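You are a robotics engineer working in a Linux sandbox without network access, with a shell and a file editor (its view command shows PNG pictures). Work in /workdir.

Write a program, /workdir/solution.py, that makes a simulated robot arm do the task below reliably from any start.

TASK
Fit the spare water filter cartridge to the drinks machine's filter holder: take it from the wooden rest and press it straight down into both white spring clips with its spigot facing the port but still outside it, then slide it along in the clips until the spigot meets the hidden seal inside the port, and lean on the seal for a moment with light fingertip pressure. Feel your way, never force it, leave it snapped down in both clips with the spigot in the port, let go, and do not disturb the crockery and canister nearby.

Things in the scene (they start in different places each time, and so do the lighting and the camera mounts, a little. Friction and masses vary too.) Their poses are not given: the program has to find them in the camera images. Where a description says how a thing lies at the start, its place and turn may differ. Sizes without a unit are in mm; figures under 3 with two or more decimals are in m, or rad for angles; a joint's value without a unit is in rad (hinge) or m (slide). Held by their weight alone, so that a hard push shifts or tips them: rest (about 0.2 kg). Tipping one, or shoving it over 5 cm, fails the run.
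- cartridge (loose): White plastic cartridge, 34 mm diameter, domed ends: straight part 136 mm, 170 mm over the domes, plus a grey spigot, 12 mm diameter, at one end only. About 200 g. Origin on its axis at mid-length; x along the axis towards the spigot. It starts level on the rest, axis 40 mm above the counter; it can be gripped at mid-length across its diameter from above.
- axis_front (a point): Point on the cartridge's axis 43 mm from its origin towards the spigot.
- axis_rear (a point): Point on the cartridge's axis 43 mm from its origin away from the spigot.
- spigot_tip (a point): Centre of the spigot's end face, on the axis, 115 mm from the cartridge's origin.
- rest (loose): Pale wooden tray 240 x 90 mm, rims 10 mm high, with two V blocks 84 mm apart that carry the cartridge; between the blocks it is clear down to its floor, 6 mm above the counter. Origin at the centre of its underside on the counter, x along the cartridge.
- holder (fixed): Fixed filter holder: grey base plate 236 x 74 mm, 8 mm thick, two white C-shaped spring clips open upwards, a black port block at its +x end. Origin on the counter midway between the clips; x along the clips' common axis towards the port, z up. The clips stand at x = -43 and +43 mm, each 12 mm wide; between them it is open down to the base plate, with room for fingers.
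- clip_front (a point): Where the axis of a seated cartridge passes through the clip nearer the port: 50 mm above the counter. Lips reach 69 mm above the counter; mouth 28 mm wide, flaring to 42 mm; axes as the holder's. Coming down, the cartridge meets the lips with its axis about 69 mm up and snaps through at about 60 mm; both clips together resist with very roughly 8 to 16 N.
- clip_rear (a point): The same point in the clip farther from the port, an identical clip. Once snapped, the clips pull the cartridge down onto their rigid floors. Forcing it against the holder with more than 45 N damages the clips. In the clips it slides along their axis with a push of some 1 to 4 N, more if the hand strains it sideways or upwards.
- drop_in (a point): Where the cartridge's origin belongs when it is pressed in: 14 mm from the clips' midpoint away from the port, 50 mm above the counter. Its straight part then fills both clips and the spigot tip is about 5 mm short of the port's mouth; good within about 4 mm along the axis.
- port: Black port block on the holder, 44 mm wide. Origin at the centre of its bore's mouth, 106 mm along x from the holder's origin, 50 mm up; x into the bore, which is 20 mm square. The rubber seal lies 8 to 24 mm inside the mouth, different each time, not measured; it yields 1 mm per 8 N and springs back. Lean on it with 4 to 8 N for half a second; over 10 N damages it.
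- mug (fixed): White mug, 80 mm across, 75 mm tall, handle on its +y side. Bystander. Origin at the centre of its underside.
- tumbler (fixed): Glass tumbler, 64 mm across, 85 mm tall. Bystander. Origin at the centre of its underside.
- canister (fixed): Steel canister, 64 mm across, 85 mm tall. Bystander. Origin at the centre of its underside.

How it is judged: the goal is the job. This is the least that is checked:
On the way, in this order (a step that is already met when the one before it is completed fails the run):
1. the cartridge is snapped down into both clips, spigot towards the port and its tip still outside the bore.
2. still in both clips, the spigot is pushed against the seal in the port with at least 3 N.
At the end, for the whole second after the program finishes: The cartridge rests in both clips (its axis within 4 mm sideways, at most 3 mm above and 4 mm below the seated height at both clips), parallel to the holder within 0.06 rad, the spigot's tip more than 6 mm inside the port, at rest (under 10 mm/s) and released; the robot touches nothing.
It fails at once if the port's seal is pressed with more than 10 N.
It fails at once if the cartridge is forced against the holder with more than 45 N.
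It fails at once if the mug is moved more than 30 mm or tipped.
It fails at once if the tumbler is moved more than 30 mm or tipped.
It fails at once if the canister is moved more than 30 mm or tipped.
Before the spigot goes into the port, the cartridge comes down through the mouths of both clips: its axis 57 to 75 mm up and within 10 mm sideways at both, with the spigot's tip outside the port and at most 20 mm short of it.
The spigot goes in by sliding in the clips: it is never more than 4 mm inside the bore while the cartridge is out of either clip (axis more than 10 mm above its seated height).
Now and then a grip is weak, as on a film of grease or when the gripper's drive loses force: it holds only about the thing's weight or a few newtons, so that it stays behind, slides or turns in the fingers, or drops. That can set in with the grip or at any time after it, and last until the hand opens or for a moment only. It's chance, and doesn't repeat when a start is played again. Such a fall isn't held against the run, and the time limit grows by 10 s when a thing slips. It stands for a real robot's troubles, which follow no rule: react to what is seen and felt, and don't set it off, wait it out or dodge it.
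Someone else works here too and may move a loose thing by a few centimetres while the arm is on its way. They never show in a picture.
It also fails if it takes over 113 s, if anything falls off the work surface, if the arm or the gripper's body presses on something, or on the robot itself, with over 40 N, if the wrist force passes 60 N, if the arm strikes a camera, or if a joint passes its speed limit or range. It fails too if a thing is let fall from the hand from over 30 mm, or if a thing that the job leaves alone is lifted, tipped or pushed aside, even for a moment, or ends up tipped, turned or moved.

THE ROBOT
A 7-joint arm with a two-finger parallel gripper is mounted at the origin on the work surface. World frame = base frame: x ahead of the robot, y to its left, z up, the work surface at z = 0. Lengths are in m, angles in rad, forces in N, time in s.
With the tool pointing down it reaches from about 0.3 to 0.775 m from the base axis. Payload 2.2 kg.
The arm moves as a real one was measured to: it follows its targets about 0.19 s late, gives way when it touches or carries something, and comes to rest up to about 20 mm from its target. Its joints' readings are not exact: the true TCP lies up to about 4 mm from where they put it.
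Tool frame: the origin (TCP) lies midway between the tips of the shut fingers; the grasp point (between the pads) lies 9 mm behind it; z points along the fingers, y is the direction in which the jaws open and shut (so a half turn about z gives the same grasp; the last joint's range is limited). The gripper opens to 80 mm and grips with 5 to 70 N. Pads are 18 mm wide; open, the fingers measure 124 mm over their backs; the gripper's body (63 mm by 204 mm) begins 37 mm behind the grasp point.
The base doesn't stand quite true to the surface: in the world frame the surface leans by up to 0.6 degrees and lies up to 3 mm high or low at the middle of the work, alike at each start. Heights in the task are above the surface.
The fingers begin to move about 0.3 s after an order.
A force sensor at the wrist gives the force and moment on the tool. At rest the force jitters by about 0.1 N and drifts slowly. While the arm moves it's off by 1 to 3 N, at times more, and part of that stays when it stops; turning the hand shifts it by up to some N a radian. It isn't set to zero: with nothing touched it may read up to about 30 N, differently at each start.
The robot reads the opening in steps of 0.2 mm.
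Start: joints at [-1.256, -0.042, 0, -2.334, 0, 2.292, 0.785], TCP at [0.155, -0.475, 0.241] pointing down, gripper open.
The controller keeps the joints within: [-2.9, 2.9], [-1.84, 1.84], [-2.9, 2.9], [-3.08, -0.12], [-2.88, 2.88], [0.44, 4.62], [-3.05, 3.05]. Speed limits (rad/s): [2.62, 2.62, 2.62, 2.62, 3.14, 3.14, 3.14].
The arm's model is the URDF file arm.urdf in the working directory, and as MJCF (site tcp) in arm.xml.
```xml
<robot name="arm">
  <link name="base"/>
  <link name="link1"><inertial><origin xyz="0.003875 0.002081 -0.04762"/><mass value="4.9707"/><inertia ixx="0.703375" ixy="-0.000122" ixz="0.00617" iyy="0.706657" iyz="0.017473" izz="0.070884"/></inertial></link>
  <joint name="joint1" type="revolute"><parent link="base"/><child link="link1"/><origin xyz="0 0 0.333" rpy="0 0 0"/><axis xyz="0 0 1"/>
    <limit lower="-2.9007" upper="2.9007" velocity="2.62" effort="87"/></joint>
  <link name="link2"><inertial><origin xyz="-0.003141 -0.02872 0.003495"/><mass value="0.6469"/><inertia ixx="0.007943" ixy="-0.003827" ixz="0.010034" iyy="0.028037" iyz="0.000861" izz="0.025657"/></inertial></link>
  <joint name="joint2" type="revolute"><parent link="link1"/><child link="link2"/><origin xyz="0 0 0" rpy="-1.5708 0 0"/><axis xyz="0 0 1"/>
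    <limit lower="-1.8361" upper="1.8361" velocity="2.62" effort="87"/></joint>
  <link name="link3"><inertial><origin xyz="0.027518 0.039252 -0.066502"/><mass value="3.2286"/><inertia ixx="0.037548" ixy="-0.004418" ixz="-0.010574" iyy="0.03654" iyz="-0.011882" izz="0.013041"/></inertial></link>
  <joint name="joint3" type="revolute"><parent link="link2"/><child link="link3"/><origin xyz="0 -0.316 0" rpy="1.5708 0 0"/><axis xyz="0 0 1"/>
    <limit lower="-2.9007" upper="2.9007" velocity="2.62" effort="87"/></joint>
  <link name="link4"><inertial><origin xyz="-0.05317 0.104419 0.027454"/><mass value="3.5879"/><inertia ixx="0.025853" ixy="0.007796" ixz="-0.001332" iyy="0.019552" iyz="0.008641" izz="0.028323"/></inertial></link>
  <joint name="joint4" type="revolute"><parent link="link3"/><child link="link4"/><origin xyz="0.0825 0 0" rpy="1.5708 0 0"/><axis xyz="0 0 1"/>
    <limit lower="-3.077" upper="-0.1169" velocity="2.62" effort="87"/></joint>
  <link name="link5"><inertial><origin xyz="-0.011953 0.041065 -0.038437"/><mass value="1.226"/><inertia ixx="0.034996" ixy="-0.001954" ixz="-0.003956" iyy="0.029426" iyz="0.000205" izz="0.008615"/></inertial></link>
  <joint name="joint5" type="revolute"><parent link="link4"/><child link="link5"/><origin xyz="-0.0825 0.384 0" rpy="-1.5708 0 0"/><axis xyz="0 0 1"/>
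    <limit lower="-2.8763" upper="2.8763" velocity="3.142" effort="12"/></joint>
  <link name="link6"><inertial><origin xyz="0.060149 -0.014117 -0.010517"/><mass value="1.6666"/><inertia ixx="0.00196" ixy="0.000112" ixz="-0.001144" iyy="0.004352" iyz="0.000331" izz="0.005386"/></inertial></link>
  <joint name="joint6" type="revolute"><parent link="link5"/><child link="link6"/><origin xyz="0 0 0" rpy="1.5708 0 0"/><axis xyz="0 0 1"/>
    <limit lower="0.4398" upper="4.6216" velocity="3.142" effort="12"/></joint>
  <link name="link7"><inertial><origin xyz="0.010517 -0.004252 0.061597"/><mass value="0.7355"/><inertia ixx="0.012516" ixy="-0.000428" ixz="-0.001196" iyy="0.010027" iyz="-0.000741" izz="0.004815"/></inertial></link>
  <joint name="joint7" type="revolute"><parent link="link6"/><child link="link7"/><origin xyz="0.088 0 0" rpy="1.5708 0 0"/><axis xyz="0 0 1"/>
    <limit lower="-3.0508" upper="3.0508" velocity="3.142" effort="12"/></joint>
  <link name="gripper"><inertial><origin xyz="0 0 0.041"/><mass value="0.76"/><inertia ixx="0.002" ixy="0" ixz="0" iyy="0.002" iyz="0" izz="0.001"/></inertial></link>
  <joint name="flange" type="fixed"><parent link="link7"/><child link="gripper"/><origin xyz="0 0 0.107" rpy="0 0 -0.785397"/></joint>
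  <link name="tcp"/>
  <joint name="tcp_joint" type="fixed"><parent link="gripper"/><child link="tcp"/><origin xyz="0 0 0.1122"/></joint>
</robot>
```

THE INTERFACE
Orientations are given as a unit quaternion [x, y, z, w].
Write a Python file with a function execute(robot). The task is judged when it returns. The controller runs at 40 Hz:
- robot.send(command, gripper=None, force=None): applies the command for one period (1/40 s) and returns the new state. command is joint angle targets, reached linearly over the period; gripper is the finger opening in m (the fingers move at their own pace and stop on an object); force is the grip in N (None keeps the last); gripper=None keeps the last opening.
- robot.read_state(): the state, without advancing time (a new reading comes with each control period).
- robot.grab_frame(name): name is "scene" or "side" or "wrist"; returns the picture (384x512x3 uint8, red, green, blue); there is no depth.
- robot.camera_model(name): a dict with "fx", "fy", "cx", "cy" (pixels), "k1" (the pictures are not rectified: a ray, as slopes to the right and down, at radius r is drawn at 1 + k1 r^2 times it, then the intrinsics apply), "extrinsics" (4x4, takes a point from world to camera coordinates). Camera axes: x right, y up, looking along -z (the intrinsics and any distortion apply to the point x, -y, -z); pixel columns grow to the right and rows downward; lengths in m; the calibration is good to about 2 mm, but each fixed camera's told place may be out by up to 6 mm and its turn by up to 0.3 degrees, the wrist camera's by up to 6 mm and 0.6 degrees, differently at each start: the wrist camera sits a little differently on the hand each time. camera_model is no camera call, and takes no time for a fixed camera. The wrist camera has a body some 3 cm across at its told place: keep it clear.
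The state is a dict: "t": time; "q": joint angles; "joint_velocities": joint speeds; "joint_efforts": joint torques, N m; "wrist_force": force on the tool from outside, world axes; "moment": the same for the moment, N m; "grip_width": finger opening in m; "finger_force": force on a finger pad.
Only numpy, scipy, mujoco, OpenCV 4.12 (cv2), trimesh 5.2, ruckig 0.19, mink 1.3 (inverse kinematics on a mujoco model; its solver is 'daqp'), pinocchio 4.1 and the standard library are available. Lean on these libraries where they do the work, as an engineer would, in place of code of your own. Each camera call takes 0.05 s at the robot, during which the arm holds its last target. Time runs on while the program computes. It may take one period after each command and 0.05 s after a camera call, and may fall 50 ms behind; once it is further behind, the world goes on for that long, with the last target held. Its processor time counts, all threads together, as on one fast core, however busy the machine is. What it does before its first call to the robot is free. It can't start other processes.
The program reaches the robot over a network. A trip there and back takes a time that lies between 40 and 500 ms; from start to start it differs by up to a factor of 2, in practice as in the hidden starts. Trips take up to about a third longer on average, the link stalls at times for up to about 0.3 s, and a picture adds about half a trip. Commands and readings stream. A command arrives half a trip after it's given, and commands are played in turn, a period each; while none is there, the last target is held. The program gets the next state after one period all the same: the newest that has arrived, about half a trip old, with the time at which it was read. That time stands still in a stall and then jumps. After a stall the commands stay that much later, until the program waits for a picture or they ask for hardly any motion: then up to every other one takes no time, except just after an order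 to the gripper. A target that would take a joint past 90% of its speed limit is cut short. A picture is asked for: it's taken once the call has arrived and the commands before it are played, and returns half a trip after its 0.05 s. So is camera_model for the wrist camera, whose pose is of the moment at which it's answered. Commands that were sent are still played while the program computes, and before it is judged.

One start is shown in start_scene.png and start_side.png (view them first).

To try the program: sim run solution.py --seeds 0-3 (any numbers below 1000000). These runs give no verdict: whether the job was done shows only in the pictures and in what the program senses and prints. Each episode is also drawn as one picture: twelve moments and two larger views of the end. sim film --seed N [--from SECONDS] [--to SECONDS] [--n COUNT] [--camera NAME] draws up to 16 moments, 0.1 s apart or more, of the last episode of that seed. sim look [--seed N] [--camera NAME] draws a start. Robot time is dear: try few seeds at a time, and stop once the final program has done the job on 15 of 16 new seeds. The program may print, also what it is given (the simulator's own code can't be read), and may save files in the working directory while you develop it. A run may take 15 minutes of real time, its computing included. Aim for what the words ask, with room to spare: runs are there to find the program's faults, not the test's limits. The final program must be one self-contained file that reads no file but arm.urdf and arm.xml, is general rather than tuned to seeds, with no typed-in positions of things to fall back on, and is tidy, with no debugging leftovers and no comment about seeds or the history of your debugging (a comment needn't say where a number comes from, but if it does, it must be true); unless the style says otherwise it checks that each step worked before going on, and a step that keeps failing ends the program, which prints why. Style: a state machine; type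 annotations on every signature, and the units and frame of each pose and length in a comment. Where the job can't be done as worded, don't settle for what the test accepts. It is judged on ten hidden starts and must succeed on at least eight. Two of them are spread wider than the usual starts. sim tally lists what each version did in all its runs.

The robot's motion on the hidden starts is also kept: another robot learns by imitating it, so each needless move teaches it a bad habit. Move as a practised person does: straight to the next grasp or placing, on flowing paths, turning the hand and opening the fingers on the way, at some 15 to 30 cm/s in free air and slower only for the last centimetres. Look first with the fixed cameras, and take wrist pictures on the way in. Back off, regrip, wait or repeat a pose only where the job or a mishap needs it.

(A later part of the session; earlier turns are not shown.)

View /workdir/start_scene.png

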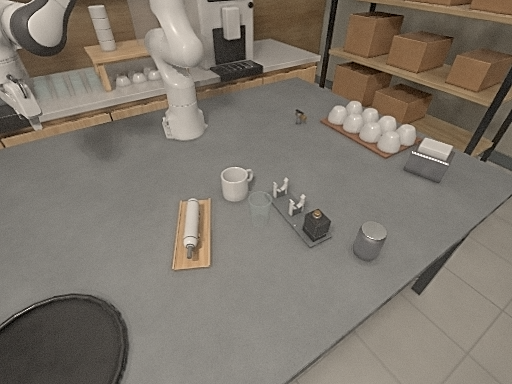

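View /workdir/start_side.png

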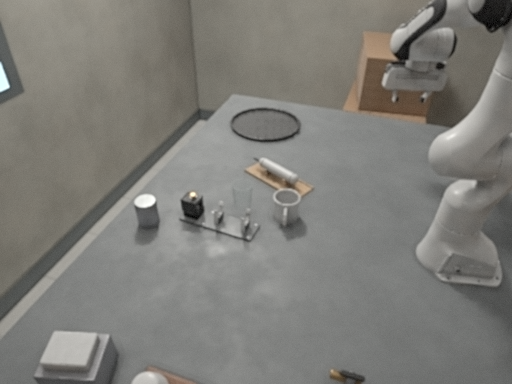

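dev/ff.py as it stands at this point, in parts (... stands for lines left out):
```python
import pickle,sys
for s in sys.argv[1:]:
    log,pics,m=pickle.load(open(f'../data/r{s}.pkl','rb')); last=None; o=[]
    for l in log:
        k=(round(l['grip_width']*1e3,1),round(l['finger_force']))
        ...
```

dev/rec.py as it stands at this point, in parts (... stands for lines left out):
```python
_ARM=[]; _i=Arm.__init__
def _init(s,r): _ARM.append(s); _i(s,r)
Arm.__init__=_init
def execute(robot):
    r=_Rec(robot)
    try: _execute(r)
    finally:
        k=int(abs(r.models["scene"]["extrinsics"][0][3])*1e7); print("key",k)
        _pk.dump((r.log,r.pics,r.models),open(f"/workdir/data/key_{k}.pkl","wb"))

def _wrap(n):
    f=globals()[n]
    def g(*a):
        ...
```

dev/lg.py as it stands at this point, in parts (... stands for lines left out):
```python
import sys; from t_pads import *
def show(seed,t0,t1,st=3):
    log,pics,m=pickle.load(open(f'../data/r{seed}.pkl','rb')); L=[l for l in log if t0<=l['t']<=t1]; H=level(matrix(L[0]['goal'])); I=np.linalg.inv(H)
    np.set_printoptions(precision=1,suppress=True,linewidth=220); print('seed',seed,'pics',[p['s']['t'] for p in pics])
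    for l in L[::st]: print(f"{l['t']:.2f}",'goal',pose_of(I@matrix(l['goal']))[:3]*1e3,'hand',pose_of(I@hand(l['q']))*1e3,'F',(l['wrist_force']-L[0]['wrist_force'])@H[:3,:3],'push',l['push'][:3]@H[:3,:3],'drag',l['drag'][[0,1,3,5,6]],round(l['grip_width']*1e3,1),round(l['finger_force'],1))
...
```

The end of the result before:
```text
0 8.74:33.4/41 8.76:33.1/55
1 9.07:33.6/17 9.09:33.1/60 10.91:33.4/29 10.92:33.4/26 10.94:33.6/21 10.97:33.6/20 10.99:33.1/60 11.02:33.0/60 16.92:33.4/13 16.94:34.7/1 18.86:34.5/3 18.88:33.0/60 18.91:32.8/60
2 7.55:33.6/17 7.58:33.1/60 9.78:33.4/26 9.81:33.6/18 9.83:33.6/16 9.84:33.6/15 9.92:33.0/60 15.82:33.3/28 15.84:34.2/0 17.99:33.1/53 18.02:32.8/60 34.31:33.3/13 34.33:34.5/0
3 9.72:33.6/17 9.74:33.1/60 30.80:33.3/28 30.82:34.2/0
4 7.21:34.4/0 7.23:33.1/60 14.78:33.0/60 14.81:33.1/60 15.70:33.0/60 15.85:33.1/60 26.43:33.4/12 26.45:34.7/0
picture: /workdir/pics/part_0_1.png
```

```bash
cd /workdir/dev; export OMP_NUM_THREADS=1 OPENBLAS_NUM_THREADS=1; cat > t_by.py <<'E'
from t_fixed import *
out=[]
for s in range(16):
    d=load(s); vs=[View(d[c],d[c+'_m'],np.linalg.inv(d[c+'_m']['extrinsics'])) for c in('scene','side')]
    h=survey_holder(vs); c=survey_cartridge(vs,search(vs,ON_REST_PROBES,(*WORK_CENTRE,REST_Z),WORK_HALF,.005,AXIS_YAWS,1)[0].transform,h.transform)
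    if abs(c.transform[1,3])>.17: continue
    Y,X=np.meshgrid(np.arange(.22,-.22,-.001),np.arange(.14,-.14,-.001)); row=[]
    for v,n in zip(vs,('scene','side')):
        im=cv2.remap(d[n],v.project(apply(c.transform,np.stack([X,Y,X*0+.047],-1))).astype(np.float32),None,cv2.INTER_CUBIC)
        im=np.clip((im-np.median(im))*3.+128,0,255).astype(np.uint8); cv2.rectangle(im,(118,108),(322,172),(255,0,0)); cv2.putText(im,str(s),(5,25),0,1,(255,255,0),2); row.append(im)
    out.append(np.hstack(row))
out+=[out[0]*0]*(len(out)%2); n=len(out)//2
save('w1',np.hstack([np.vstack(out[:n]),np.vstack(out[n:])]))
E
python t_by.py
```

View /workdir/pics/w1.png

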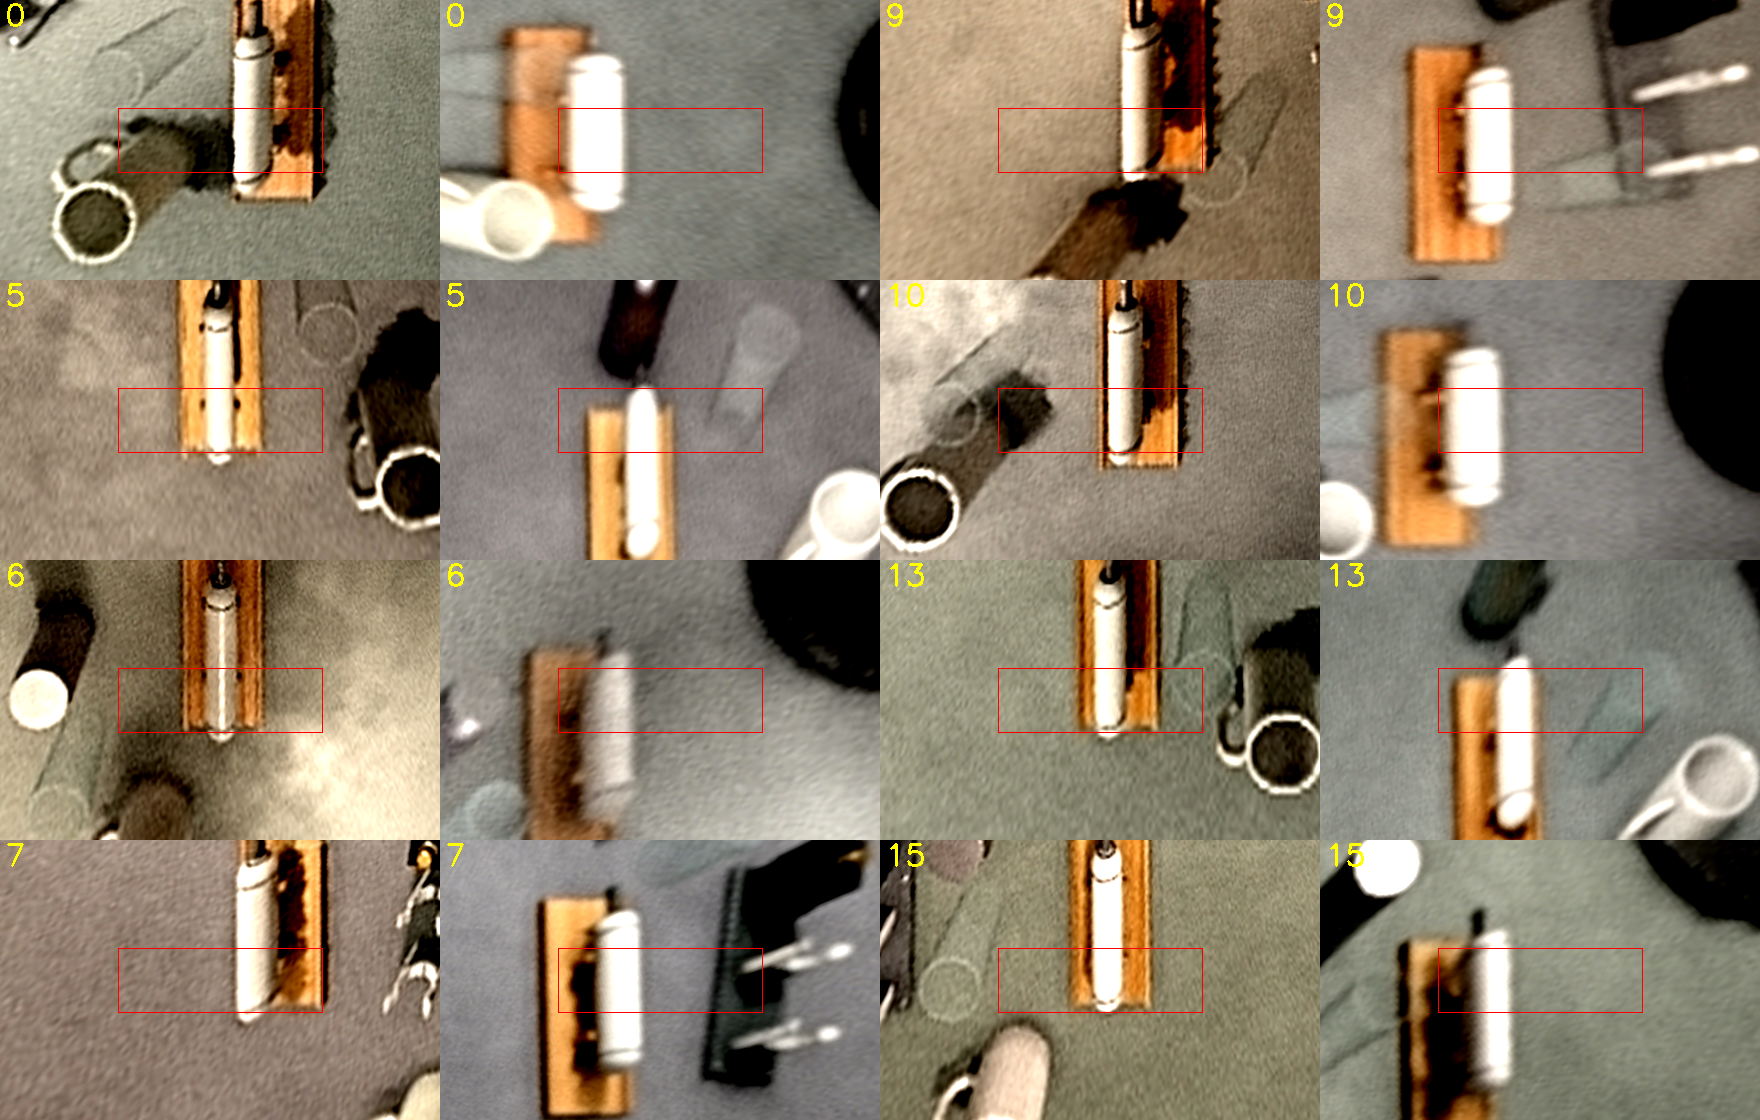

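```bash
cd /workdir/dev; export OMP_NUM_THREADS=1 OPENBLAS_NUM_THREADS=1; cat >> part1.py <<'E'


def locate_crockery(view: View, counter: float) -> list[Array]:
    """Mug, tumbler and canister by their round rims in a wrist picture: x, y, top and radius (m, world) of each."""
    cell, half = 0.001, 0.26  # m
    offsets = np.arange(-half, half, cell)
    spots = offsets[215:306, None] + 1j * offsets[None, 215:306]
    found = []
    for radius, height in ((0.032, 0.085), (0.040, 0.075)):
        grid = np.stack(np.broadcast_arrays(view.camera[0, 3] + offsets[:, None], view.camera[1, 3] + offsets[None],
                                            counter + height), axis=-1)
        pixels = view.project(grid)
        plan = cv2.GaussianBlur(sample(view.light, pixels), (0, 0), 0.8)
        seen = cv2.erode(sample(view.clear, pixels), np.ones((7, 7), np.uint8)).astype(np.float32)
        slope = cv2.Sobel(plan, cv2.CV_32F, 0, 1) + 1j * cv2.Sobel(plan, cv2.CV_32F, 1, 0)
        grain = seen * slope ** 2 / (np.abs(slope) ** 2 + 0.05 ** 2)  # direction of an edge, whichever side is darker
        ring = np.abs(np.abs(spots) - radius + 0.002) < 0.002
        radial = ring * np.exp(2j * np.angle(spots))
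        score = cv2.filter2D(grain.real.copy(), -1, radial.real) + cv2.filter2D(grain.imag.copy(), -1, radial.imag)
        score /= np.maximum(cv2.filter2D(seen, -1, ring.astype(float)), 0.5 * ring.sum())
        while score.max() > RIM:
            index = np.unravel_index(score.argmax(), score.shape)
            found.append(np.r_[grid[index], radius, score.max()])
            cv2.circle(score, (int(index[1]), int(index[0])), int(1.8 * radius / cell), 0.0, -1)
    return found
RIM=.12
E
cat > probe3.py <<'E'

def _stop(self): raise Abort("look only")
Job.descend=_stop
E
./go.sh 13 dev/probe3.py | grep -v survey; ./go.sh 9 dev/probe3.py | grep -v survey
cat > t_rim.py <<'E'
from t_pads import *; import sys
ims=[]
for s,i in eval(sys.argv[1]):
    log,pics,m=pickle.load(open(f'../data/r{s}.pkl','rb'))
    C2=np.linalg.inv(locate_pads(View(pics[2]['im'],lens,C)).transform)@C; p=pics[i]; v=View(p['im'],lens,C2)
    v.hide(box((0.0, 0.025), (-0.04, 0.04), (0.037, 0.050)))
    for side in (-1,1): v.hide((FINGER + [0, p['s']["grip_width"] / 2, 0]) * [1, side, 1])
    v.place(hand(p['s']['q'])@C2); t=time.process_time(); F=locate_crockery(v,.004); im=(p['im']*(.7+.3*v.clear[...,None])).astype(np.uint8); print(s,i,time.process_time()-t)
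    for f in F:
        cv2.polylines(im,[v.project(stud(f[0],f[1],(f[2],),f[3]+.003)).astype(np.int32)],True,(255,0,0)); cv2.putText(im,f"{f[-1]:.2f}",tuple(np.clip(v.project(f[:3]),10,[470,380]).astype(int)),0,.5,(255,255,0),1)
    ims.append(im)
ims+=[ims[0]*0]*(-len(ims)%4)
save('w1',np.vstack([np.hstack(ims[i:i+4]) for i in range(0,len(ims),4)]))
E
python t_rim.py "[(13,2),(9,2)]+[(s,i) for s in range(5) for i in (2,4)]"
```

View /workdir/pics/w1.png

```text
seed 13: ran (7.3 s, 0.18 s of it while the program computed)
  peaks (forces smoothed over 0.04 s; joint_speed as a share of its limit): {'wrist_N': 1.06, 'joint_speed': 0.24}
  printed:
      1.0 s  SURVEY: found the holder and the cartridge
          . locate_pads [-1.2, -0.7, 2.2, -1.2, -0.0, -3.3] 0.97
          . locate_cartridge [623.3, 94.5, 45.1, 0.0, -9.0, -578.8] 0.96 err [-0.6, 3.0, -0.3, 0.3, -0.3, -0.2]
      5.2 s  APPROACH: the cartridge is under the hand
    Stopped: look only
    key 2837285
seed 13 drawn, picture: /workdir/pics/film_23_13.png
1 run
seed 9: ran (8.4 s, 0.25 s of it while the program computed)
  peaks (forces smoothed over 0.04 s; joint_speed as a share of its limit): {'wrist_N': 1.07, 'joint_speed': 0.23}
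  printed:
      1.7 s  SURVEY: found the holder and the cartridge
          . locate_pads [-1.3, -0.4, 1.0, -0.6, -0.1, -1.2] 1.0
          . locate_cartridge [530.1, 75.7, 44.9, -0.1, -9.9, 53.1] 0.95 err [0.4, 1.8, -0.5, 0.2, -1.1, 0.7]
      6.1 s  APPROACH: the cartridge is under the hand
    Stopped: look only
    key 3194308
seed 9 drawn, picture: /workdir/pics/film_24_9.png
1 run
13 2 0.25415371600000003
9 2 0.2531141480000001
0 2 0.25953762800000013
0 4 0.2576241779999999
1 2 0.2556347400000001
1 4 0.2548082799999998
2 2 0.2552256810000002
2 4 0.26968406599999994
3 2 0.2541337320000001
3 4 0.19541374499999975
4 2 0.22996624399999988
4 4 0.2544364210000003
```

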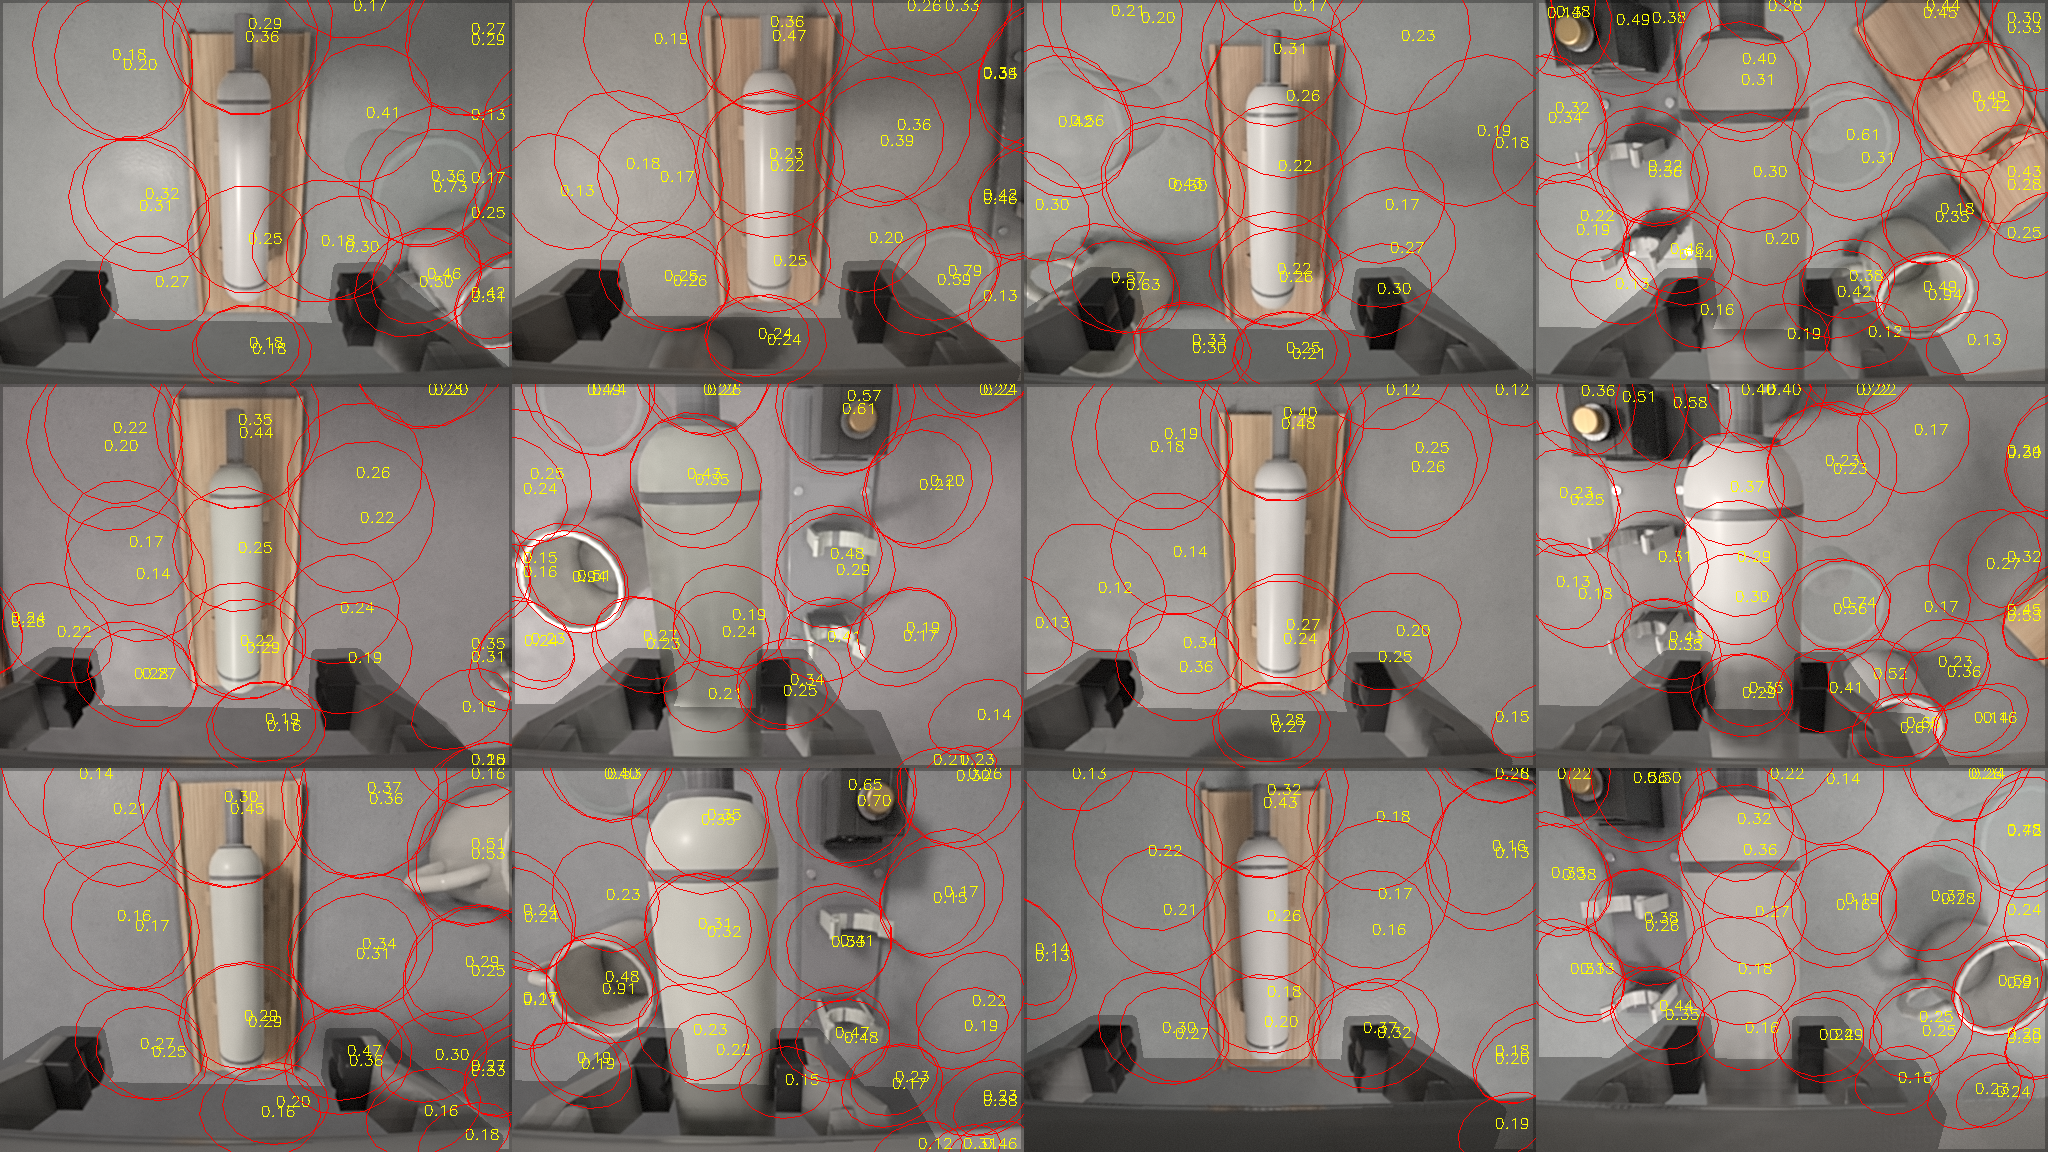

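```bash
cd /workdir/dev; export OMP_NUM_THREADS=1 OPENBLAS_NUM_THREADS=1; cat > ed.py <<'E'
class F:
    def __init__(s,n): s.n=n; s.s=open(n).read()
    def rep(s,a,b):
        assert a in s.s,a
        s.s=s.s.replace(a,b); open(s.n,'w').write(s.s)
    def cut(s,a,b,new):
        i=s.s.index(a); j=s.s.index(b,i) if b else len(s.s); s.s=s.s[:i]+new+s.s[j:]; open(s.n,'w').write(s.s)
E
python - <<'E'
from ed import F
f=F('part1.py')
f.rep('''HALF_TURN = ''','''FALLEN_PROBES = [  # m, cartridge frame: the cartridge on its own, from afar
    Probe("white", 1.0, box(np.linspace(-0.065, 0.065, 7), (-0.005, 0.005), (0.008,))),
    Probe("white", -0.7, box(np.linspace(-0.065, 0.065, 5), (-0.042, 0.042), (0.008,))),
    Probe("white", -0.3, box((-0.110, 0.110), (0.0,), (0.008,)))]
HALF_TURN = ''')
f.rep('''def locate_pads''','''def survey_fallen(views: Sequence[View], holder: Transform) -> list[Fit]:
    """Places in the world where the fixed cameras show something like the cartridge, whatever it lies on."""
    roughs = [rough for z in (RADIUS, 0.045, 0.095)
              for rough in search(views, FALLEN_PROBES, (*WORK_CENTRE, z), (0.34, 0.65), 0.006, AXIS_YAWS, 3)]
    fits = [survey_cartridge(views, rough.transform, holder) for rough in roughs]
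    return [Fit(fit.transform, 0.7 * fit.quality + min(rough.quality, 0.3)) for fit, rough in zip(fits, roughs)]


def locate_pads''')
f.cut("def level(","def locate_holder",'''def upright(cartridge: Transform) -> Transform:
    """The cartridge (world) without its meaningless roll, and level unless it clearly slopes."""
    pose = pose_of(cartridge)
    return matrix(pose * [1, 1, 1, 0, abs(pose[4]) > 0.05, 1])


def fit_cartridge(view: View, guess: Transform, spread: Sequence[float]) -> Fit:
    """The cartridge near a guess in a wrist picture; its rings count as much for the quality as all the rest."""
    fit = refine(view, cartridge_edges, guess, spread, (8, 6, 4, 2, 2))
    return Fit(fit.transform, (fit.quality + refine(view, ring_edges, fit.transform, spread, ()).quality) / 2)


def locate_cartridge(view: View, guess: Transform, half: float) -> Fit:
    """The loose cartridge in a wrist picture, within half (m) of a guess (world); it may lean on something."""
    eye, starts, fits = view.camera[:3, 3], [], []
    for rough in search([view], CLOSE_PROBES, guess[:3, 3], (half, half), 0.002 + half / 200, AXIS_YAWS, 4):
        starts.append(rough.transform if rough.transform[:3, 0] @ guess[:3, 0] > 0 else rough.transform @ HALF_TURN)
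    lies = [(guess[2, 3], pose_of(guess)[4]), (0.060, 0.0), (0.100, 0.0)]  # (m, rad): height and pitch
    lies += [(RADIUS + STRAIGHT_X * abs(np.sin(pitch)), pitch) for pitch in (0.0, -0.3, 0.3, -0.6, 0.6)]
    for count, ((height, pitch), start) in enumerate(itertools.product(lies, starts)):
        place = eye + (start[:3, 3] - eye) * (height - eye[2]) / (start[2, 3] - eye[2])  # along the line of sight
        start = matrix([*place, 0.0, pitch, pose_of(start)[5]])
        if count:
            start = align(view, cartridge_edges, swung(start, 0.0, 0.24, 0.06), (0.024, 0.008), 0.002)
        fits.append(fit_cartridge(view, start, (0.01, 0.01, 0.01, 0, 0.1, 0.1)))
        if fits[-1].quality > 0.82:
            break
    found, quality = best_of(fits)
    reverse = spigot_evidence(view, found @ HALF_TURN) > spigot_evidence(view, found) + 0.25
    return Fit(upright(found @ HALF_TURN if reverse else found), quality)


def track_cartridge(view: View, guess: Transform) -> Fit:
    """The cartridge in the hand frame: about where it is expected, or else slid or turned along the pads."""
    guesses = [shift(z=z) @ guess for z in np.linspace(-0.006, 0.006, 7)]
    rough = align(view, cartridge_edges, guesses, (0.006, 0.006), 0.00075)
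    fits = [fit_cartridge(view, rough, (0.003, 0.003, 0.003, 0, 0.02, 0.03))]
    if fits[0].quality < 0.8:
        for pitch in np.linspace(-0.5, 0.5, 11):
            guesses = [matrix([0, 0, z, 0, pitch, 0]) for z in np.arange(-0.012, 0.022, 0.003)]
            rough = align(view, cartridge_edges, guesses, (0.04, 0.0), 0.001)
            fit = fit_cartridge(view, rough, (0.004, 0.003, 0.005, 0, 0.1, 0.03))
            fits.append(Fit(fit.transform, fit.quality - 0.05))
    return best_of(fits)


''')
f.cut("def locate_crockery",None,'''class Post(NamedTuple):
    """An upright cylinder that the hand must keep clear of (m, world)."""
    x: float
    y: float
    top: float
    radius: float


def locate_rims(view: View, radius: float, top: float) -> list[Post]:
    """Vessels whose round rim, of a radius (m) and at a height (m, world), shows in a wrist picture."""
    cell = 0.001  # m
    offsets, near = cell * np.arange(-200, 201), cell * np.arange(-45, 46)
    grid = np.stack(np.broadcast_arrays(view.camera[0, 3] + offsets[:, None], view.camera[1, 3] + offsets, top), axis=-1)
    pixels = view.project(grid)
    seen = cv2.erode(sample(view.clear, pixels), np.ones((9, 9), np.uint8)).astype(np.float32)
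    plan = cv2.GaussianBlur(sample(view.light - cv2.GaussianBlur(view.light, (0, 0), 5), pixels), (0, 0), 0.8)
    slope = cv2.Sobel(plan, cv2.CV_32F, 0, 1) + 1j * cv2.Sobel(plan, cv2.CV_32F, 1, 0)
    grain = seen * slope ** 2 / (np.abs(slope) ** 2 + 0.03 ** 2)  # direction of an edge, whichever side is darker
    spots = near[:, None] + 1j * near
    ring = np.abs(np.abs(spots) - radius + 0.002) < 0.002
    radial = ring * np.exp(2j * np.angle(spots))
    score = cv2.filter2D(grain.real.copy(), -1, radial.real) + cv2.filter2D(grain.imag.copy(), -1, radial.imag)
    score /= np.maximum(cv2.filter2D(seen, -1, ring.astype(float)), 0.5 * ring.sum())
    posts = []
    while score.max() > 0.45:
        i, j = np.unravel_index(score.argmax(), score.shape)
        posts.append(Post(*grid[i, j], radius)); print('      . rim',grid[i,j].round(3),score.max().round(2))
        cv2.circle(score, (int(j), int(i)), int(1.8 * radius / cell), 0.0, -1)
    return posts


def locate_obstacles(view: View, holder: Transform, cartridge: Transform) -> list[Post]:
    """What stands tall round the cartridge: the holder's clips and port, tumbler, canister, and mug with its handle."""
    for points in (apply(holder, HOLDER_PARTS[0].points), apply(cartridge, BODY), apply(cartridge, SPIGOT)):
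        view.hide(points)
    counter = holder[2, 3]  # m, world
    mugs = locate_rims(view, 0.040, counter + 0.075)
    handles = [Post(mug.x, mug.y + 0.055, counter + 0.068, 0.018) for mug in mugs]
    tops = apply(holder, np.array([[-CLIP_X, 0, LIP_Z], [CLIP_X, 0, LIP_Z], [0.131, 0, 0.072], [0.126, 0, 0.086]]))
    fixed = [Post(*top, radius) for top, radius in zip(tops, (0.024, 0.024, 0.034, 0.011))]
    return mugs + handles + fixed + locate_rims(view, 0.032, counter + 0.085)
''')

f=F('part2.py')
f.rep("[0.75, 1.05, 0.6, 0.85, 0.5, 0.70, 0.52])    # N m","[0.6, 0.0, 0.6, 0.85, 0.4, 0.62, 0.48])      # N m\nSHOULDER_FRICTION = 1.6                                                # N m at the second joint per m of reach")
f.rep("        torque = JOINT_BIAS + JOINT_FRICTION * self.drag","        friction = JOINT_FRICTION + np.eye(7)[1] * SHOULDER_FRICTION * np.hypot(*self.goal[:2])\n        torque = JOINT_BIAS + friction * self.drag")
f.rep("[speed], [0.7], [3.0]\n","[speed], [0.7], [3.0]\n        request.min_acceleration = [-0.45]\n")

f=F('part3.py')
f.rep("GRASP = shift(0.002, 0.0, 0.003)        # m, hand in cartridge frame: where it is gripped","GRASP = shift(0.002, 0.0, 0.0)          # m, hand in cartridge frame: where it is gripped, given room")
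f.rep('''class Job:''','''def clearance(hand: Transform, opening: float, posts: Sequence[Post], counter: float) -> float:
    """Least gap (m) between the hand (world) and the posts or the counter (m, world height)."""
    finger = FINGER + [0, opening / 2, 0]
    body = box((-0.032, -0.016, 0.0, 0.016, 0.032), np.linspace(-0.102, 0.102, 21), (0.037,))
    camera = box((0.045, 0.087), (-0.033, 0.009), (0.063,))
    points = apply(hand, np.vstack([finger, finger * [1, -1, 1], body, camera]))
    gaps = [np.maximum(np.hypot(*(points[:, :2] - post[:2]).T) - post.radius, points[:, 2] - post.top) for post in posts]
    return float(np.min([points[:, 2] - counter, *gaps]))


def plan_grasp(cartridge: Transform, posts: Sequence[Post], counter: float) -> tuple[Transform, float]:
    """The plainest grasp (hand in cartridge frame) and opening (m) with room, leaning about the axis if need be."""
    options = []
    for roll, along, opening in itertools.product(np.linspace(-0.42, 0.42, 13), (0, -0.01, 0.012, 0.03), (WIDE, AJAR)):
        grasp = GRASP @ matrix([along, 0, 0, roll, 0, 0])
        squeeze = max(0.0, 0.005 - clearance(cartridge @ grasp, opening, posts, counter))  # m
        options.append((400 * squeeze + abs(roll) + 40 * abs(along) + 0.3 * (opening < WIDE), grasp, opening))
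    return min(options, key=lambda option: option[0])[1:]


class Job:''')
f.rep("        self.gripped = np.eye(4)    # cartridge in hand, when the fingers shut\n","        self.grasp = GRASP          # hand in cartridge frame, as planned\n        self.opening = WIDE         # m, as planned\n        self.empty_places: list[Array] = []  # m, world: where the cartridge was looked for in vain\n")
f.cut("    def slipped","    # Shared moves",'''    def firm(self) -> bool:
        """Whether the fingers squeeze the cartridge about as hard as they were told to."""
        return not self.emptied() and self.arm.state["finger_force"] > 0.7 * GRIP_FORCE

    def well_held(self) -> bool:
        """Whether the grip is firm, with the cartridge level on the pads and the fingers where they clear the clips."""
        x, _, z, _, pitch, _ = pose_of(self.held)
        return self.firm() and bool(-0.006 < x < 0.008 and abs(z) < 0.007 and abs(pitch) < 0.09)

''')
f.rep("self.arm.reachable(level(self.cartridge) @ OVERLOOK)\n","self.arm.reachable(matrix(pose_of(self.cartridge) * [1, 1, 1, 0, 0, 1]) @ OVERLOOK)\n        target[2] = max(target[2], REST_Z + OVERLOOK[2, 3])\n        if not 0.27 < np.hypot(*target[:2]) < 0.80:\n            raise Abort(\"the cartridge lies out of reach\")\n")
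f.rep('''        self.arm.order = {"gripper": WIDE}
        self.arm.move([*self.rise(), middle''','''        self.arm.load, self.arm.order = 0.0, {"gripper": WIDE}
        self.arm.move([*self.rise(), middle''')
f.cut("        if fit.quality < 0.6:\n            return self.say(\"the cartridge is not under","    def carry",'''        if fit.quality < 0.6:
            self.empty_places.append(self.cartridge[:3, 3])
            return self.say("the cartridge is not under the hand", State.FIND)
        offset, self.cartridge = pose_of(np.linalg.inv(self.cartridge) @ fit.transform), fit.transform
        if abs(offset[5]) > 0.7 or np.hypot(*offset[:2]) > 0.07:
            return self.say("the cartridge lies otherwise than expected", State.APPROACH)
        posts = locate_obstacles(view, self.holder, self.cartridge)
        self.grasp, self.opening = (GRASP, AJAR) if self.on_clips() else plan_grasp(self.cartridge, posts, self.holder[2, 3])
        return self.say("the cartridge is under the hand", State.DESCEND)

    def descend(self) -> State:
        """Lower the open fingers round the cartridge."""
        target = self.arm.reachable(self.cartridge @ self.grasp)
        self.zero, self.arm.order = self.arm.force(), {"gripper": self.opening}
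        if not self.arm.move([raised(target, 0.07), raised(target, 0.03), target], 0.18, self.bumped):
            return self.say("the hand met something", State.APPROACH)
        return State.GRIP

    def grip(self) -> State:
        """See that the cartridge lies between the pads, and centre the hand on it while the fingers shut."""
        arm = self.arm
        view = self.wrist_view(0.2)
        self.held = np.linalg.inv(arm.hand()) @ self.cartridge
        seen = self.see_held(view)
        error = (self.cartridge @ self.grasp - arm.hand())[:3, 3]  # m, world
        if not seen or np.linalg.norm(error) > 0.025 or self.bumped():
            return self.say("the cartridge is not between the pads", State.APPROACH)
        if np.linalg.norm(error) > 0.007:
            arm.move([arm.goal + np.r_[error, 0, 0, 0]])
            return self.say("the cartridge is off centre", State.GRIP)
        self.zero, arm.order = arm.force(), {"gripper": 0.0, "force": GRIP_FORCE}
        if np.linalg.norm(error) > 0.002:
            arm.move([arm.goal + np.r_[0.8 * error, 0, 0, 0]])
        arm.hold(3.0, lambda: arm.state["grip_width"] < 2 * RADIUS + 0.002)
        if not arm.hold(0.6, self.firm):
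            return self.say("no firm grip", State.REGRIP)
        self.held = matrix(pose_of(np.linalg.inv(arm.hand()) @ self.cartridge) * [1, 0, 1, 0, 1, 0])  # jaws centre it
        if not self.on_clips():
            return self.say("gripped", State.CARRY)
        return self.say("gripped at the holder", self.fitting_state())

''')
f.rep('''    def depth(self)''','''    def on_clips(self) -> bool:
        """Whether the cartridge was last seen in the clips or lying on their lips."""
        offsets = self.axis_points()[:2] - box((-CLIP_X, CLIP_X), (0,), ((SEAT_Z + LIP_Z) / 2,))
        return bool((np.abs(offsets) < [0.035, 0.010, 0.018]).all())

    def fitting_state(self) -> State:
        """The step to go on with, by how many clips hold the cartridge."""
        return (State.LINE_UP, State.PRESS, State.SLIDE)[self.clips_snapped()]

    def depth(self)''')
f.cut("        self.arm.load = WEIGHT\n        if not self.arm.move([*lift","    def line_up",'''        self.arm.load, self.empty_places = WEIGHT, []
        if not self.arm.move([*lift, target] if self.arm.goal[2] < CLEAR_Z else [target], until=self.emptied):
            stayed = np.linalg.norm((self.arm.hand() - self.cartridge)[:3, 3]) < 0.06
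            return self.say("the cartridge slipped out of the fingers", State.APPROACH if stayed else State.FIND)
        view = self.wrist_view()
        if self.emptied():
            return self.say("the cartridge slipped out of the fingers", State.FIND)
        self.see_held(view)
        fit = locate_holder(view, self.holder)
        if fit.quality < 0.42:
            self.holder = survey_holder(self.fixed_views()).transform
            return self.say("the holder is not where it was expected", State.CARRY)
        self.holder = fit.transform
        return self.say("the holder is in view", State.LINE_UP)

''')
f.rep('''        if self.slipped():
            return self.say("the cartridge has moved in the fingers", State.SET_DOWN)''','''        if not self.well_held():
            return self.say("the grip is no good for pressing", State.SET_DOWN)''')
f.rep("target = self.arm.goal + error\n","target = self.arm.goal + error * [0.8, 0.8, 1.0, 0.0, 0.8, 0.8]\n")
f.rep('''        while True:
            wanted -= PRESS_RATE * give * PERIOD
            arm.goal[2] += 0.15 * min(arm.hand()[2, 3] - arm.goal[2], 0.0)
            arm.push = np.array([0, 0, (wanted - arm.goal[2]) / give, 0, 0, 0])
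            arm.step()
''','''        lowest = self.over_clips(SEAT_Z + 0.005)[2]  # m, world: from here on the press is a push, not a motion
        while True:
            wanted -= PRESS_RATE * give * PERIOD
            arm.goal[:2] += self.holder[:2, 0] * (DROP_IN_X - self.placing()[0]) * 0.5 * PERIOD
            arm.goal[2] = min(arm.goal[2], max(wanted, lowest))
            self.yield_sideways()
            arm.push[2] = (wanted - arm.goal[2]) / give
            arm.step()
''')
f.cut("        if not self.see_in_holder() or self.slipped():","        return self.say(f\"snapped",'''        if not self.see_in_holder() or not self.well_held():
            return self.say("the cartridge has moved in the fingers", State.REGRIP)
        if self.clips_snapped() < 2:
            return self.say(f"not in both clips at {peak:.0f} N", self.fitting_state())
''')
f.rep("firm = self.see_in_holder() and not self.slipped()","before = self.held[0, 3]\n        firm = self.see_in_holder() and self.well_held() and abs(self.held[0, 3] - before) < 0.001")
f.rep("            if place > end:\n","            if place > end or not self.firm():\n")
f.rep("no seal felt, so the fingers have slid","the grip gave way before the seal was felt")
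f.rep("fit = refine(view, cartridge_edges, level(self.cartridge), (0.005, 0.005, 0.003, 0, 0.005, 0.03))","fit = fit_cartridge(view, upright(self.cartridge), (0.005, 0.005, 0.003, 0, 0.005, 0.03))")
f.rep('''        self.arm.move([self.arm.reachable(level(self.cartridge) @ GRASP)], 0.08)
''','''        self.grasp = GRASP if self.on_clips() else self.grasp
        self.arm.move([self.arm.reachable(upright(self.cartridge) @ self.grasp)], 0.08)
''')
f.cut("    def find(self)","\n\ndef execute",'''    def find(self) -> State:
        """Look for a cartridge that has fallen: under the hand, with the fixed cameras, then from higher up."""
        arm = self.arm
        arm.load, arm.order = 0.0, {"gripper": WIDE}
        arm.move([np.r_[arm.goal[:2], max(arm.goal[2], CARRY_Z), 0, 0, arm.goal[5]]])
        views = self.fixed_views()
        below = matrix([*arm.goal[:2], self.holder[2, 3] + RADIUS, 0, 0, arm.goal[5]])
        fit = locate_cartridge(self.wrist_view(0.0), below, arm.goal[2])
        if fit.quality < 0.7:
            fresh = [fit for fit in survey_fallen(views, self.holder)
                     if all(np.linalg.norm(fit.transform[:3, 3] - place) > 0.05 for place in self.empty_places)]
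            fit = best_of([fit, *fresh])
        if fit.quality < 0.65:
            arm.move([np.r_[arm.goal[:2], 0.33, arm.goal[3:]]])
            return self.say("the cartridge is not to be seen", State.FIND)
        self.cartridge = fit.transform
        return self.say("found the cartridge", State.APPROACH)
''')
F('lg.py').rep("level(matrix(L[0]['goal']))","matrix(L[0]['goal']*[1,1,1,0,0,1])")
F('rec.py').rep("def _wrap(n):",'''_pg=plan_grasp
def plan_grasp(*a):
    r=_pg(*a); print('      . grasp',pose_of(r[0]).round(3),r[1],round(clearance(a[0]@r[0],r[1],a[1],a[2]),4)); return r
def _wrap(n):''')
E
./go.sh 13; ./go.sh 5-7
```

```text
seed 13: ran (23.99 s, 0.53 s of it while the program computed)
  peaks (forces smoothed over 0.04 s; joint_speed as a share of its limit): {'wrist_N': 14.12, 'joint_speed': 0.24}
  printed:
          . survey_holder [509.4, -272.5, 0.0, 0.0, 0.0, -158.1] 0.68
          . survey_cartridge [620.1, 99.2, 40.0, 0.0, 0.0, -578.9] 0.94
      1.0 s  SURVEY: found the holder and the cartridge
          . locate_pads [-1.1, -0.7, 2.3, -1.2, -0.1, -3.3] 0.96
          . locate_cartridge [623.1, 94.5, 45.0, 0.0, 0.0, -579.0] 0.98 err [-0.4, 1.5, -0.0, 1.5, -1.1, 1.4]
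          . rim [0.578 0.122 0.075] 0.5
          . rim [0.651 0.072 0.075] 0.47
          . rim [ 0.578 -0.004  0.085] 0.74
          . rim [0.652 0.072 0.085] 0.61
          . rim [0.599 0.108 0.085] 0.59
          . grasp [ 0.032  0.     0.    -0.     0.     0.   ] 0.08 -0.0035
      5.3 s  APPROACH: the cartridge is under the hand
          . track_cartridge [-32.7, 3.3, -8.3, 2.6, -22.6, 5.2] 0.96 err [-1.7, -1.2, 6.5, -2.7, 1.5, -0.9]
      7.7 s  GRIP: the cartridge is off centre
          . track_cartridge [-33.5, 0.6, -8.8, 0.4, -26.0, 4.4] 0.96 err [-0.7, -2.5, 14.2, -0.4, -1.1, -0.2]
      8.3 s  GRIP: the cartridge is not between the pads
          . locate_cartridge [622.3, 94.4, 44.3, 0.0, 0.0, -579.6] 0.99 err [0.3, 1.2, -0.8, -0.3, -1.9, 3.7]
          . rim [0.578 0.118 0.075] 0.5
          . rim [0.648 0.072 0.075] 0.47
          . rim [ 0.577 -0.004  0.085] 0.74
          . rim [0.663 0.065 0.085] 0.62
          . rim [0.597 0.106 0.085] 0.61
          . grasp [ 0.032  0.     0.    -0.     0.     0.   ] 0.08 -0.0037
     10.3 s  APPROACH: the cartridge is under the hand
          . track_cartridge [-32.0, 3.7, -8.1, 3.7, -20.0, 5.6] 0.97 err [-1.7, -1.1, 7.1, -3.7, 0.4, -0.0]
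     12.8 s  GRIP: the cartridge is off centre
          . track_cartridge [-33.7, 0.5, -8.6, 0.7, -21.6, 5.1] 0.96 err [-0.6, -2.4, 14.7, -0.7, -3.1, 0.1]
     13.4 s  GRIP: the cartridge is not between the pads
          . locate_cartridge [621.0, 94.3, 42.6, 0.0, 0.0, -579.5] 0.98 err [0.4, 1.0, -1.0, -1.9, -2.9, 4.3]
          . rim [0.58  0.118 0.075] 0.51
          . rim [0.65  0.07  0.075] 0.46
          . rim [ 0.576 -0.004  0.085] 0.73
          . rim [0.662 0.064 0.085] 0.63
          . rim [0.61  0.099 0.085] 0.6
          . grasp [ 0.032  0.     0.    -0.     0.     0.   ] 0.08 -0.0054
     15.4 s  APPROACH: the cartridge is under the hand
          . track_cartridge [-31.2, 4.4, -7.9, 4.1, -17.1, 4.8] 0.96 err [-1.5, -1.1, 8.7, -4.1, -1.0, 0.6]
     17.8 s  GRIP: the cartridge is off centre
          . track_cartridge [-33.7, 0.5, -8.4, 0.1, -17.9, 5.0] 0.96 err [-0.3, -2.5, 16.4, -0.1, -5.8, 0.1]
     18.5 s  GRIP: the cartridge is not between the pads
          . locate_cartridge [622.7, 94.4, 44.2, 0.0, 0.0, -579.3] 0.98 err [0.3, 0.9, -0.9, -2.8, -3.9, 4.9]
          . rim [0.581 0.12  0.075] 0.5
          . rim [0.652 0.07  0.075] 0.48
          . rim [ 0.577 -0.004  0.085] 0.73
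          . rim [0.598 0.106 0.085] 0.61
          . rim [0.665 0.064 0.085] 0.6
          . grasp [ 0.032  0.     0.    -0.     0.     0.   ] 0.08 -0.0039
     20.5 s  APPROACH: the cartridge is under the hand
    Stopped: GRIP has been tried 6 times
    key 2837285
seed 13 drawn, picture: /workdir/pics/film_25_13.png
1 run
seed 5: ran (35.29 s, 0.61 s of it while the program computed)
  peaks (forces smoothed over 0.04 s; joint_speed as a share of its limit): {'wrist_N': 11.14, 'joint_speed': 0.32}
  printed:
          . survey_holder [487.8, -243.9, 0.0, 0.0, 0.0, -137.5] 0.71
          . survey_cartridge [594.4, 123.0, 40.0, 0.0, 0.0, -806.6] 0.92
      1.6 s  SURVEY: found the holder and the cartridge
          . locate_pads [3.6, 0.9, -2.5, -0.4, -0.0, 0.1] 0.75
          . locate_cartridge [591.2, 127.4, 43.1, 0.0, 0.0, -798.3] 0.96 err [-0.5, 1.4, -0.1, 1.1, -0.2, 2.5]
          . rim [ 0.574 -0.027  0.075] 0.56
          . rim [0.574 0.139 0.075] 0.53
          . rim [0.634 0.077 0.075] 0.48
          . rim [ 0.572 -0.019  0.085] 0.78
          . rim [0.595 0.119 0.085] 0.62
          . rim [0.639 0.074 0.085] 0.62
          . rim [0.468 0.048 0.085] 0.52
          . grasp [ 0.002  0.     0.    -0.     0.     0.   ] 0.08 -0.0049
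      6.0 s  APPROACH: the cartridge is under the hand
          . track_cartridge [-1.0, 3.4, 2.4, 4.1, -15.8, -1.7] 0.96 err [-2.1, 0.3, -1.0, -4.1, 3.3, 2.3]
      9.5 s  GRIP: gripped
          . track_cartridge [-4.1, -0.2, -3.0, 0.0, -20.3, -2.7] 0.95 err [-0.7, -1.7, -0.9, -1.0, -0.2, -3.5]
          . locate_holder [488.4, -247.9, 0.9, 0.0, 0.0, -158.6] 0.75
     12.8 s  CARRY: the holder is in view
          . track_cartridge [-4.1, -0.5, -2.5, -0.0, -19.3, 0.3] 0.91 err [-2.5, -1.7, -2.0, 4.1, 2.6, -11.6]
          . track_holder [490.7, -247.8, 2.8, 0.0, 0.0, -158.6] 0.66
     15.3 s  LINE_UP: over the clips
          . track_cartridge [-4.5, -0.3, 0.5, 0.1, -6.9, -3.9] 0.89 err [0.1, -0.1, 0.2, -0.5, -1.4, -0.1]
          . track_holder [489.9, -246.6, 1.8, 0.0, 0.0, -158.6] 0.57
     19.7 s  PRESS: snapped in at 9 N, tip 6.2 mm short of the port
     27.3 s  SLIDE: slid with 0.8 N, then met something
          . track_cartridge [-4.3, -0.6, -1.6, 0.0, -24.5, 0.5] 0.93 err [-7.4, 0.7, 0.7, 2.4, 10.4, 0.1]
          . track_holder [491.3, -246.6, 4.8, 0.0, 0.0, -158.6] 0.44
     30.4 s  LEAN: pushed with 5.7 N, tip 22.8 mm in
          . track_holder [488.8, -247.6, 2.4, 0.0, 0.0, -158.6] 0.74
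     33.8 s  LEAVE: fitted: in both clips, tip 23.6 mm in
    key 3084166
seed 6: ran (33.14 s, 0.68 s of it while the program computed)
  peaks (forces smoothed over 0.04 s; joint_speed as a share of its limit): {'wrist_N': 14.54, 'joint_speed': 0.22}
  printed:
          . survey_holder [517.7, 256.3, 0.0, 0.0, 0.0, -85.9] 0.76
          . survey_cartridge [586.8, -165.3, 40.0, 0.0, 0.0, -330.6] 0.91
      1.3 s  SURVEY: found the holder and the cartridge
          . locate_pads [-0.8, 0.2, 4.0, 0.6, -0.0, 2.5] 0.92
          . locate_cartridge [587.2, -169.0, 42.8, 0.0, 0.0, -327.7] 0.97 err [0.4, 0.5, 0.1, 0.4, -3.3, -1.8]
          . rim [ 0.625 -0.184  0.085] 0.61
          . rim [ 0.569 -0.165  0.085] 0.59
          . rim [ 0.656 -0.054  0.085] 0.48
          . rim [ 0.679 -0.203  0.085] 0.47
          . grasp [ 0.002  0.     0.    -0.     0.     0.   ] 0.08 -0.0052
      5.1 s  APPROACH: the cartridge is under the hand
          . track_cartridge [1.2, 1.4, 1.6, -0.1, -7.1, 0.2] 0.94 err [-1.0, 0.6, -1.1, 0.1, 2.0, -2.1]
      8.3 s  GRIP: gripped
          . track_cartridge [-4.5, -0.2, -2.5, -0.0, 9.0, 0.7] 0.89 err [-0.1, 1.1, -1.2, -0.0, 0.7, 2.3]
          . locate_holder [520.8, 250.6, 2.2, 0.0, 0.0, -91.4] 0.57
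     11.4 s  CARRY: the holder is in view
          . track_cartridge [-4.4, -0.5, -3.0, -0.0, 0.1, 3.0] 0.89 err [-3.2, 2.0, -2.7, 0.3, 6.7, -0.3]
          . track_holder [523.2, 251.5, 6.6, 0.0, 0.0, -91.4] 0.59
     14.0 s  LINE_UP: over the clips
          . track_cartridge [-4.4, -0.4, -2.3, -0.0, 4.2, 1.4] 0.91 err [-2.4, 0.7, -6.0, -2.3, 3.5, 0.9]
          . track_holder [521.7, 250.8, 6.4, 0.0, 0.0, -91.4] 0.47
     18.4 s  PRESS: snapped in at 8 N, tip 7.0 mm short of the port
     25.6 s  SLIDE: slid with 0.2 N, then met something
          . track_cartridge [-4.4, -0.4, -2.6, 0.0, -7.4, 0.9] 0.93 err [-7.7, 1.1, -6.2, -7.6, 12.1, -0.0]
          . track_holder [522.7, 250.9, 8.8, 0.0, 0.0, -91.4] 0.37
     28.6 s  LEAN: pushed with 5.1 N, tip 23.2 mm in
          . track_holder [521.2, 249.5, 5.1, 0.0, 0.0, -91.4] 0.77
     31.6 s  LEAVE: fitted: in both clips, tip 23.6 mm in
    key 3151320
seed 7: ran (31.73 s, 0.62 s of it while the program computed)
  peaks (forces smoothed over 0.04 s; joint_speed as a share of its limit): {'wrist_N': 12.94, 'joint_speed': 0.23}
  printed:
          . survey_holder [511.1, -82.5, 0.0, 0.0, 0.0, -192.5] 0.72
          . survey_cartridge [524.0, 99.6, 40.0, 0.0, 0.0, -37.8] 0.85
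      1.1 s  SURVEY: found the holder and the cartridge
          . locate_pads [-1.0, 3.9, 0.6, -0.4, 0.0, 0.1] 0.82
          . locate_cartridge [526.7, 94.0, 44.3, 0.0, 0.0, -25.9] 0.98 err [0.1, 0.6, 0.1, 0.8, -2.9, -1.8]
          . rim [0.486 0.093 0.075] 0.49
          . rim [ 0.594 -0.061  0.075] 0.48
          . rim [0.619 0.089 0.075] 0.46
          . rim [0.522 0.09  0.085] 0.6
          . rim [0.606 0.087 0.085] 0.53
          . rim [ 0.545 -0.04   0.085] 0.52
          . grasp [ 0.002  0.     0.    -0.     0.     0.   ] 0.08 -0.0037
      5.5 s  APPROACH: the cartridge is under the hand
          . track_cartridge [2.8, 1.9, 2.3, 0.5, -5.4, 3.0] 0.96 err [-2.1, 0.3, -1.7, -0.5, 4.0, -2.2]
      8.6 s  GRIP: gripped
          . track_cartridge [-5.3, 0.1, -3.0, 0.0, -4.4, -0.4] 0.94 err [-0.1, -1.8, 1.2, 0.0, -4.0, 1.6]
          . locate_holder [511.4, -89.8, 0.8, 0.0, 0.0, -188.9] 0.6
     11.0 s  CARRY: the holder is in view
          . track_cartridge [-5.3, -0.1, -2.4, -0.0, -3.7, 1.1] 0.93 err [-1.7, -3.2, -0.4, -0.8, 1.8, -3.4]
          . track_holder [515.4, -87.4, 3.1, 0.0, 0.0, -188.9] 0.81
     13.5 s  LINE_UP: over the clips
          . track_cartridge [-5.4, -0.1, -2.3, -0.0, -6.5, -0.4] 0.91 err [0.4, -0.1, 0.2, 0.0, -1.7, -0.0]
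          . track_holder [513.7, -87.6, 2.8, 0.0, 0.0, -188.9] 0.59
     17.4 s  PRESS: snapped in at 8 N, tip 6.2 mm short of the port
     23.1 s  SLIDE: slid with 0.6 N, then met something
          . track_cartridge [-5.3, -0.2, -2.9, -0.1, -20.1, 2.9] 0.9 err [-6.0, 1.1, 0.5, -0.4, 9.3, -0.9]
          . track_holder [515.4, -86.3, 6.9, 0.0, 0.0, -188.9] 0.43
     27.2 s  LEAN: pushed with 5.9 N, tip 14.0 mm in
          . track_holder [511.8, -89.0, 3.4, 0.0, 0.0, -188.9] 0.68
     30.2 s  LEAVE: fitted: in both clips, tip 15.3 mm in
    key 3083166
seed 5 drawn, picture: /workdir/pics/film_28_5.png
seed 6 drawn, picture: /workdir/pics/film_28_6.png
seed 7 drawn, picture: /workdir/pics/film_28_7.png
3 run
```

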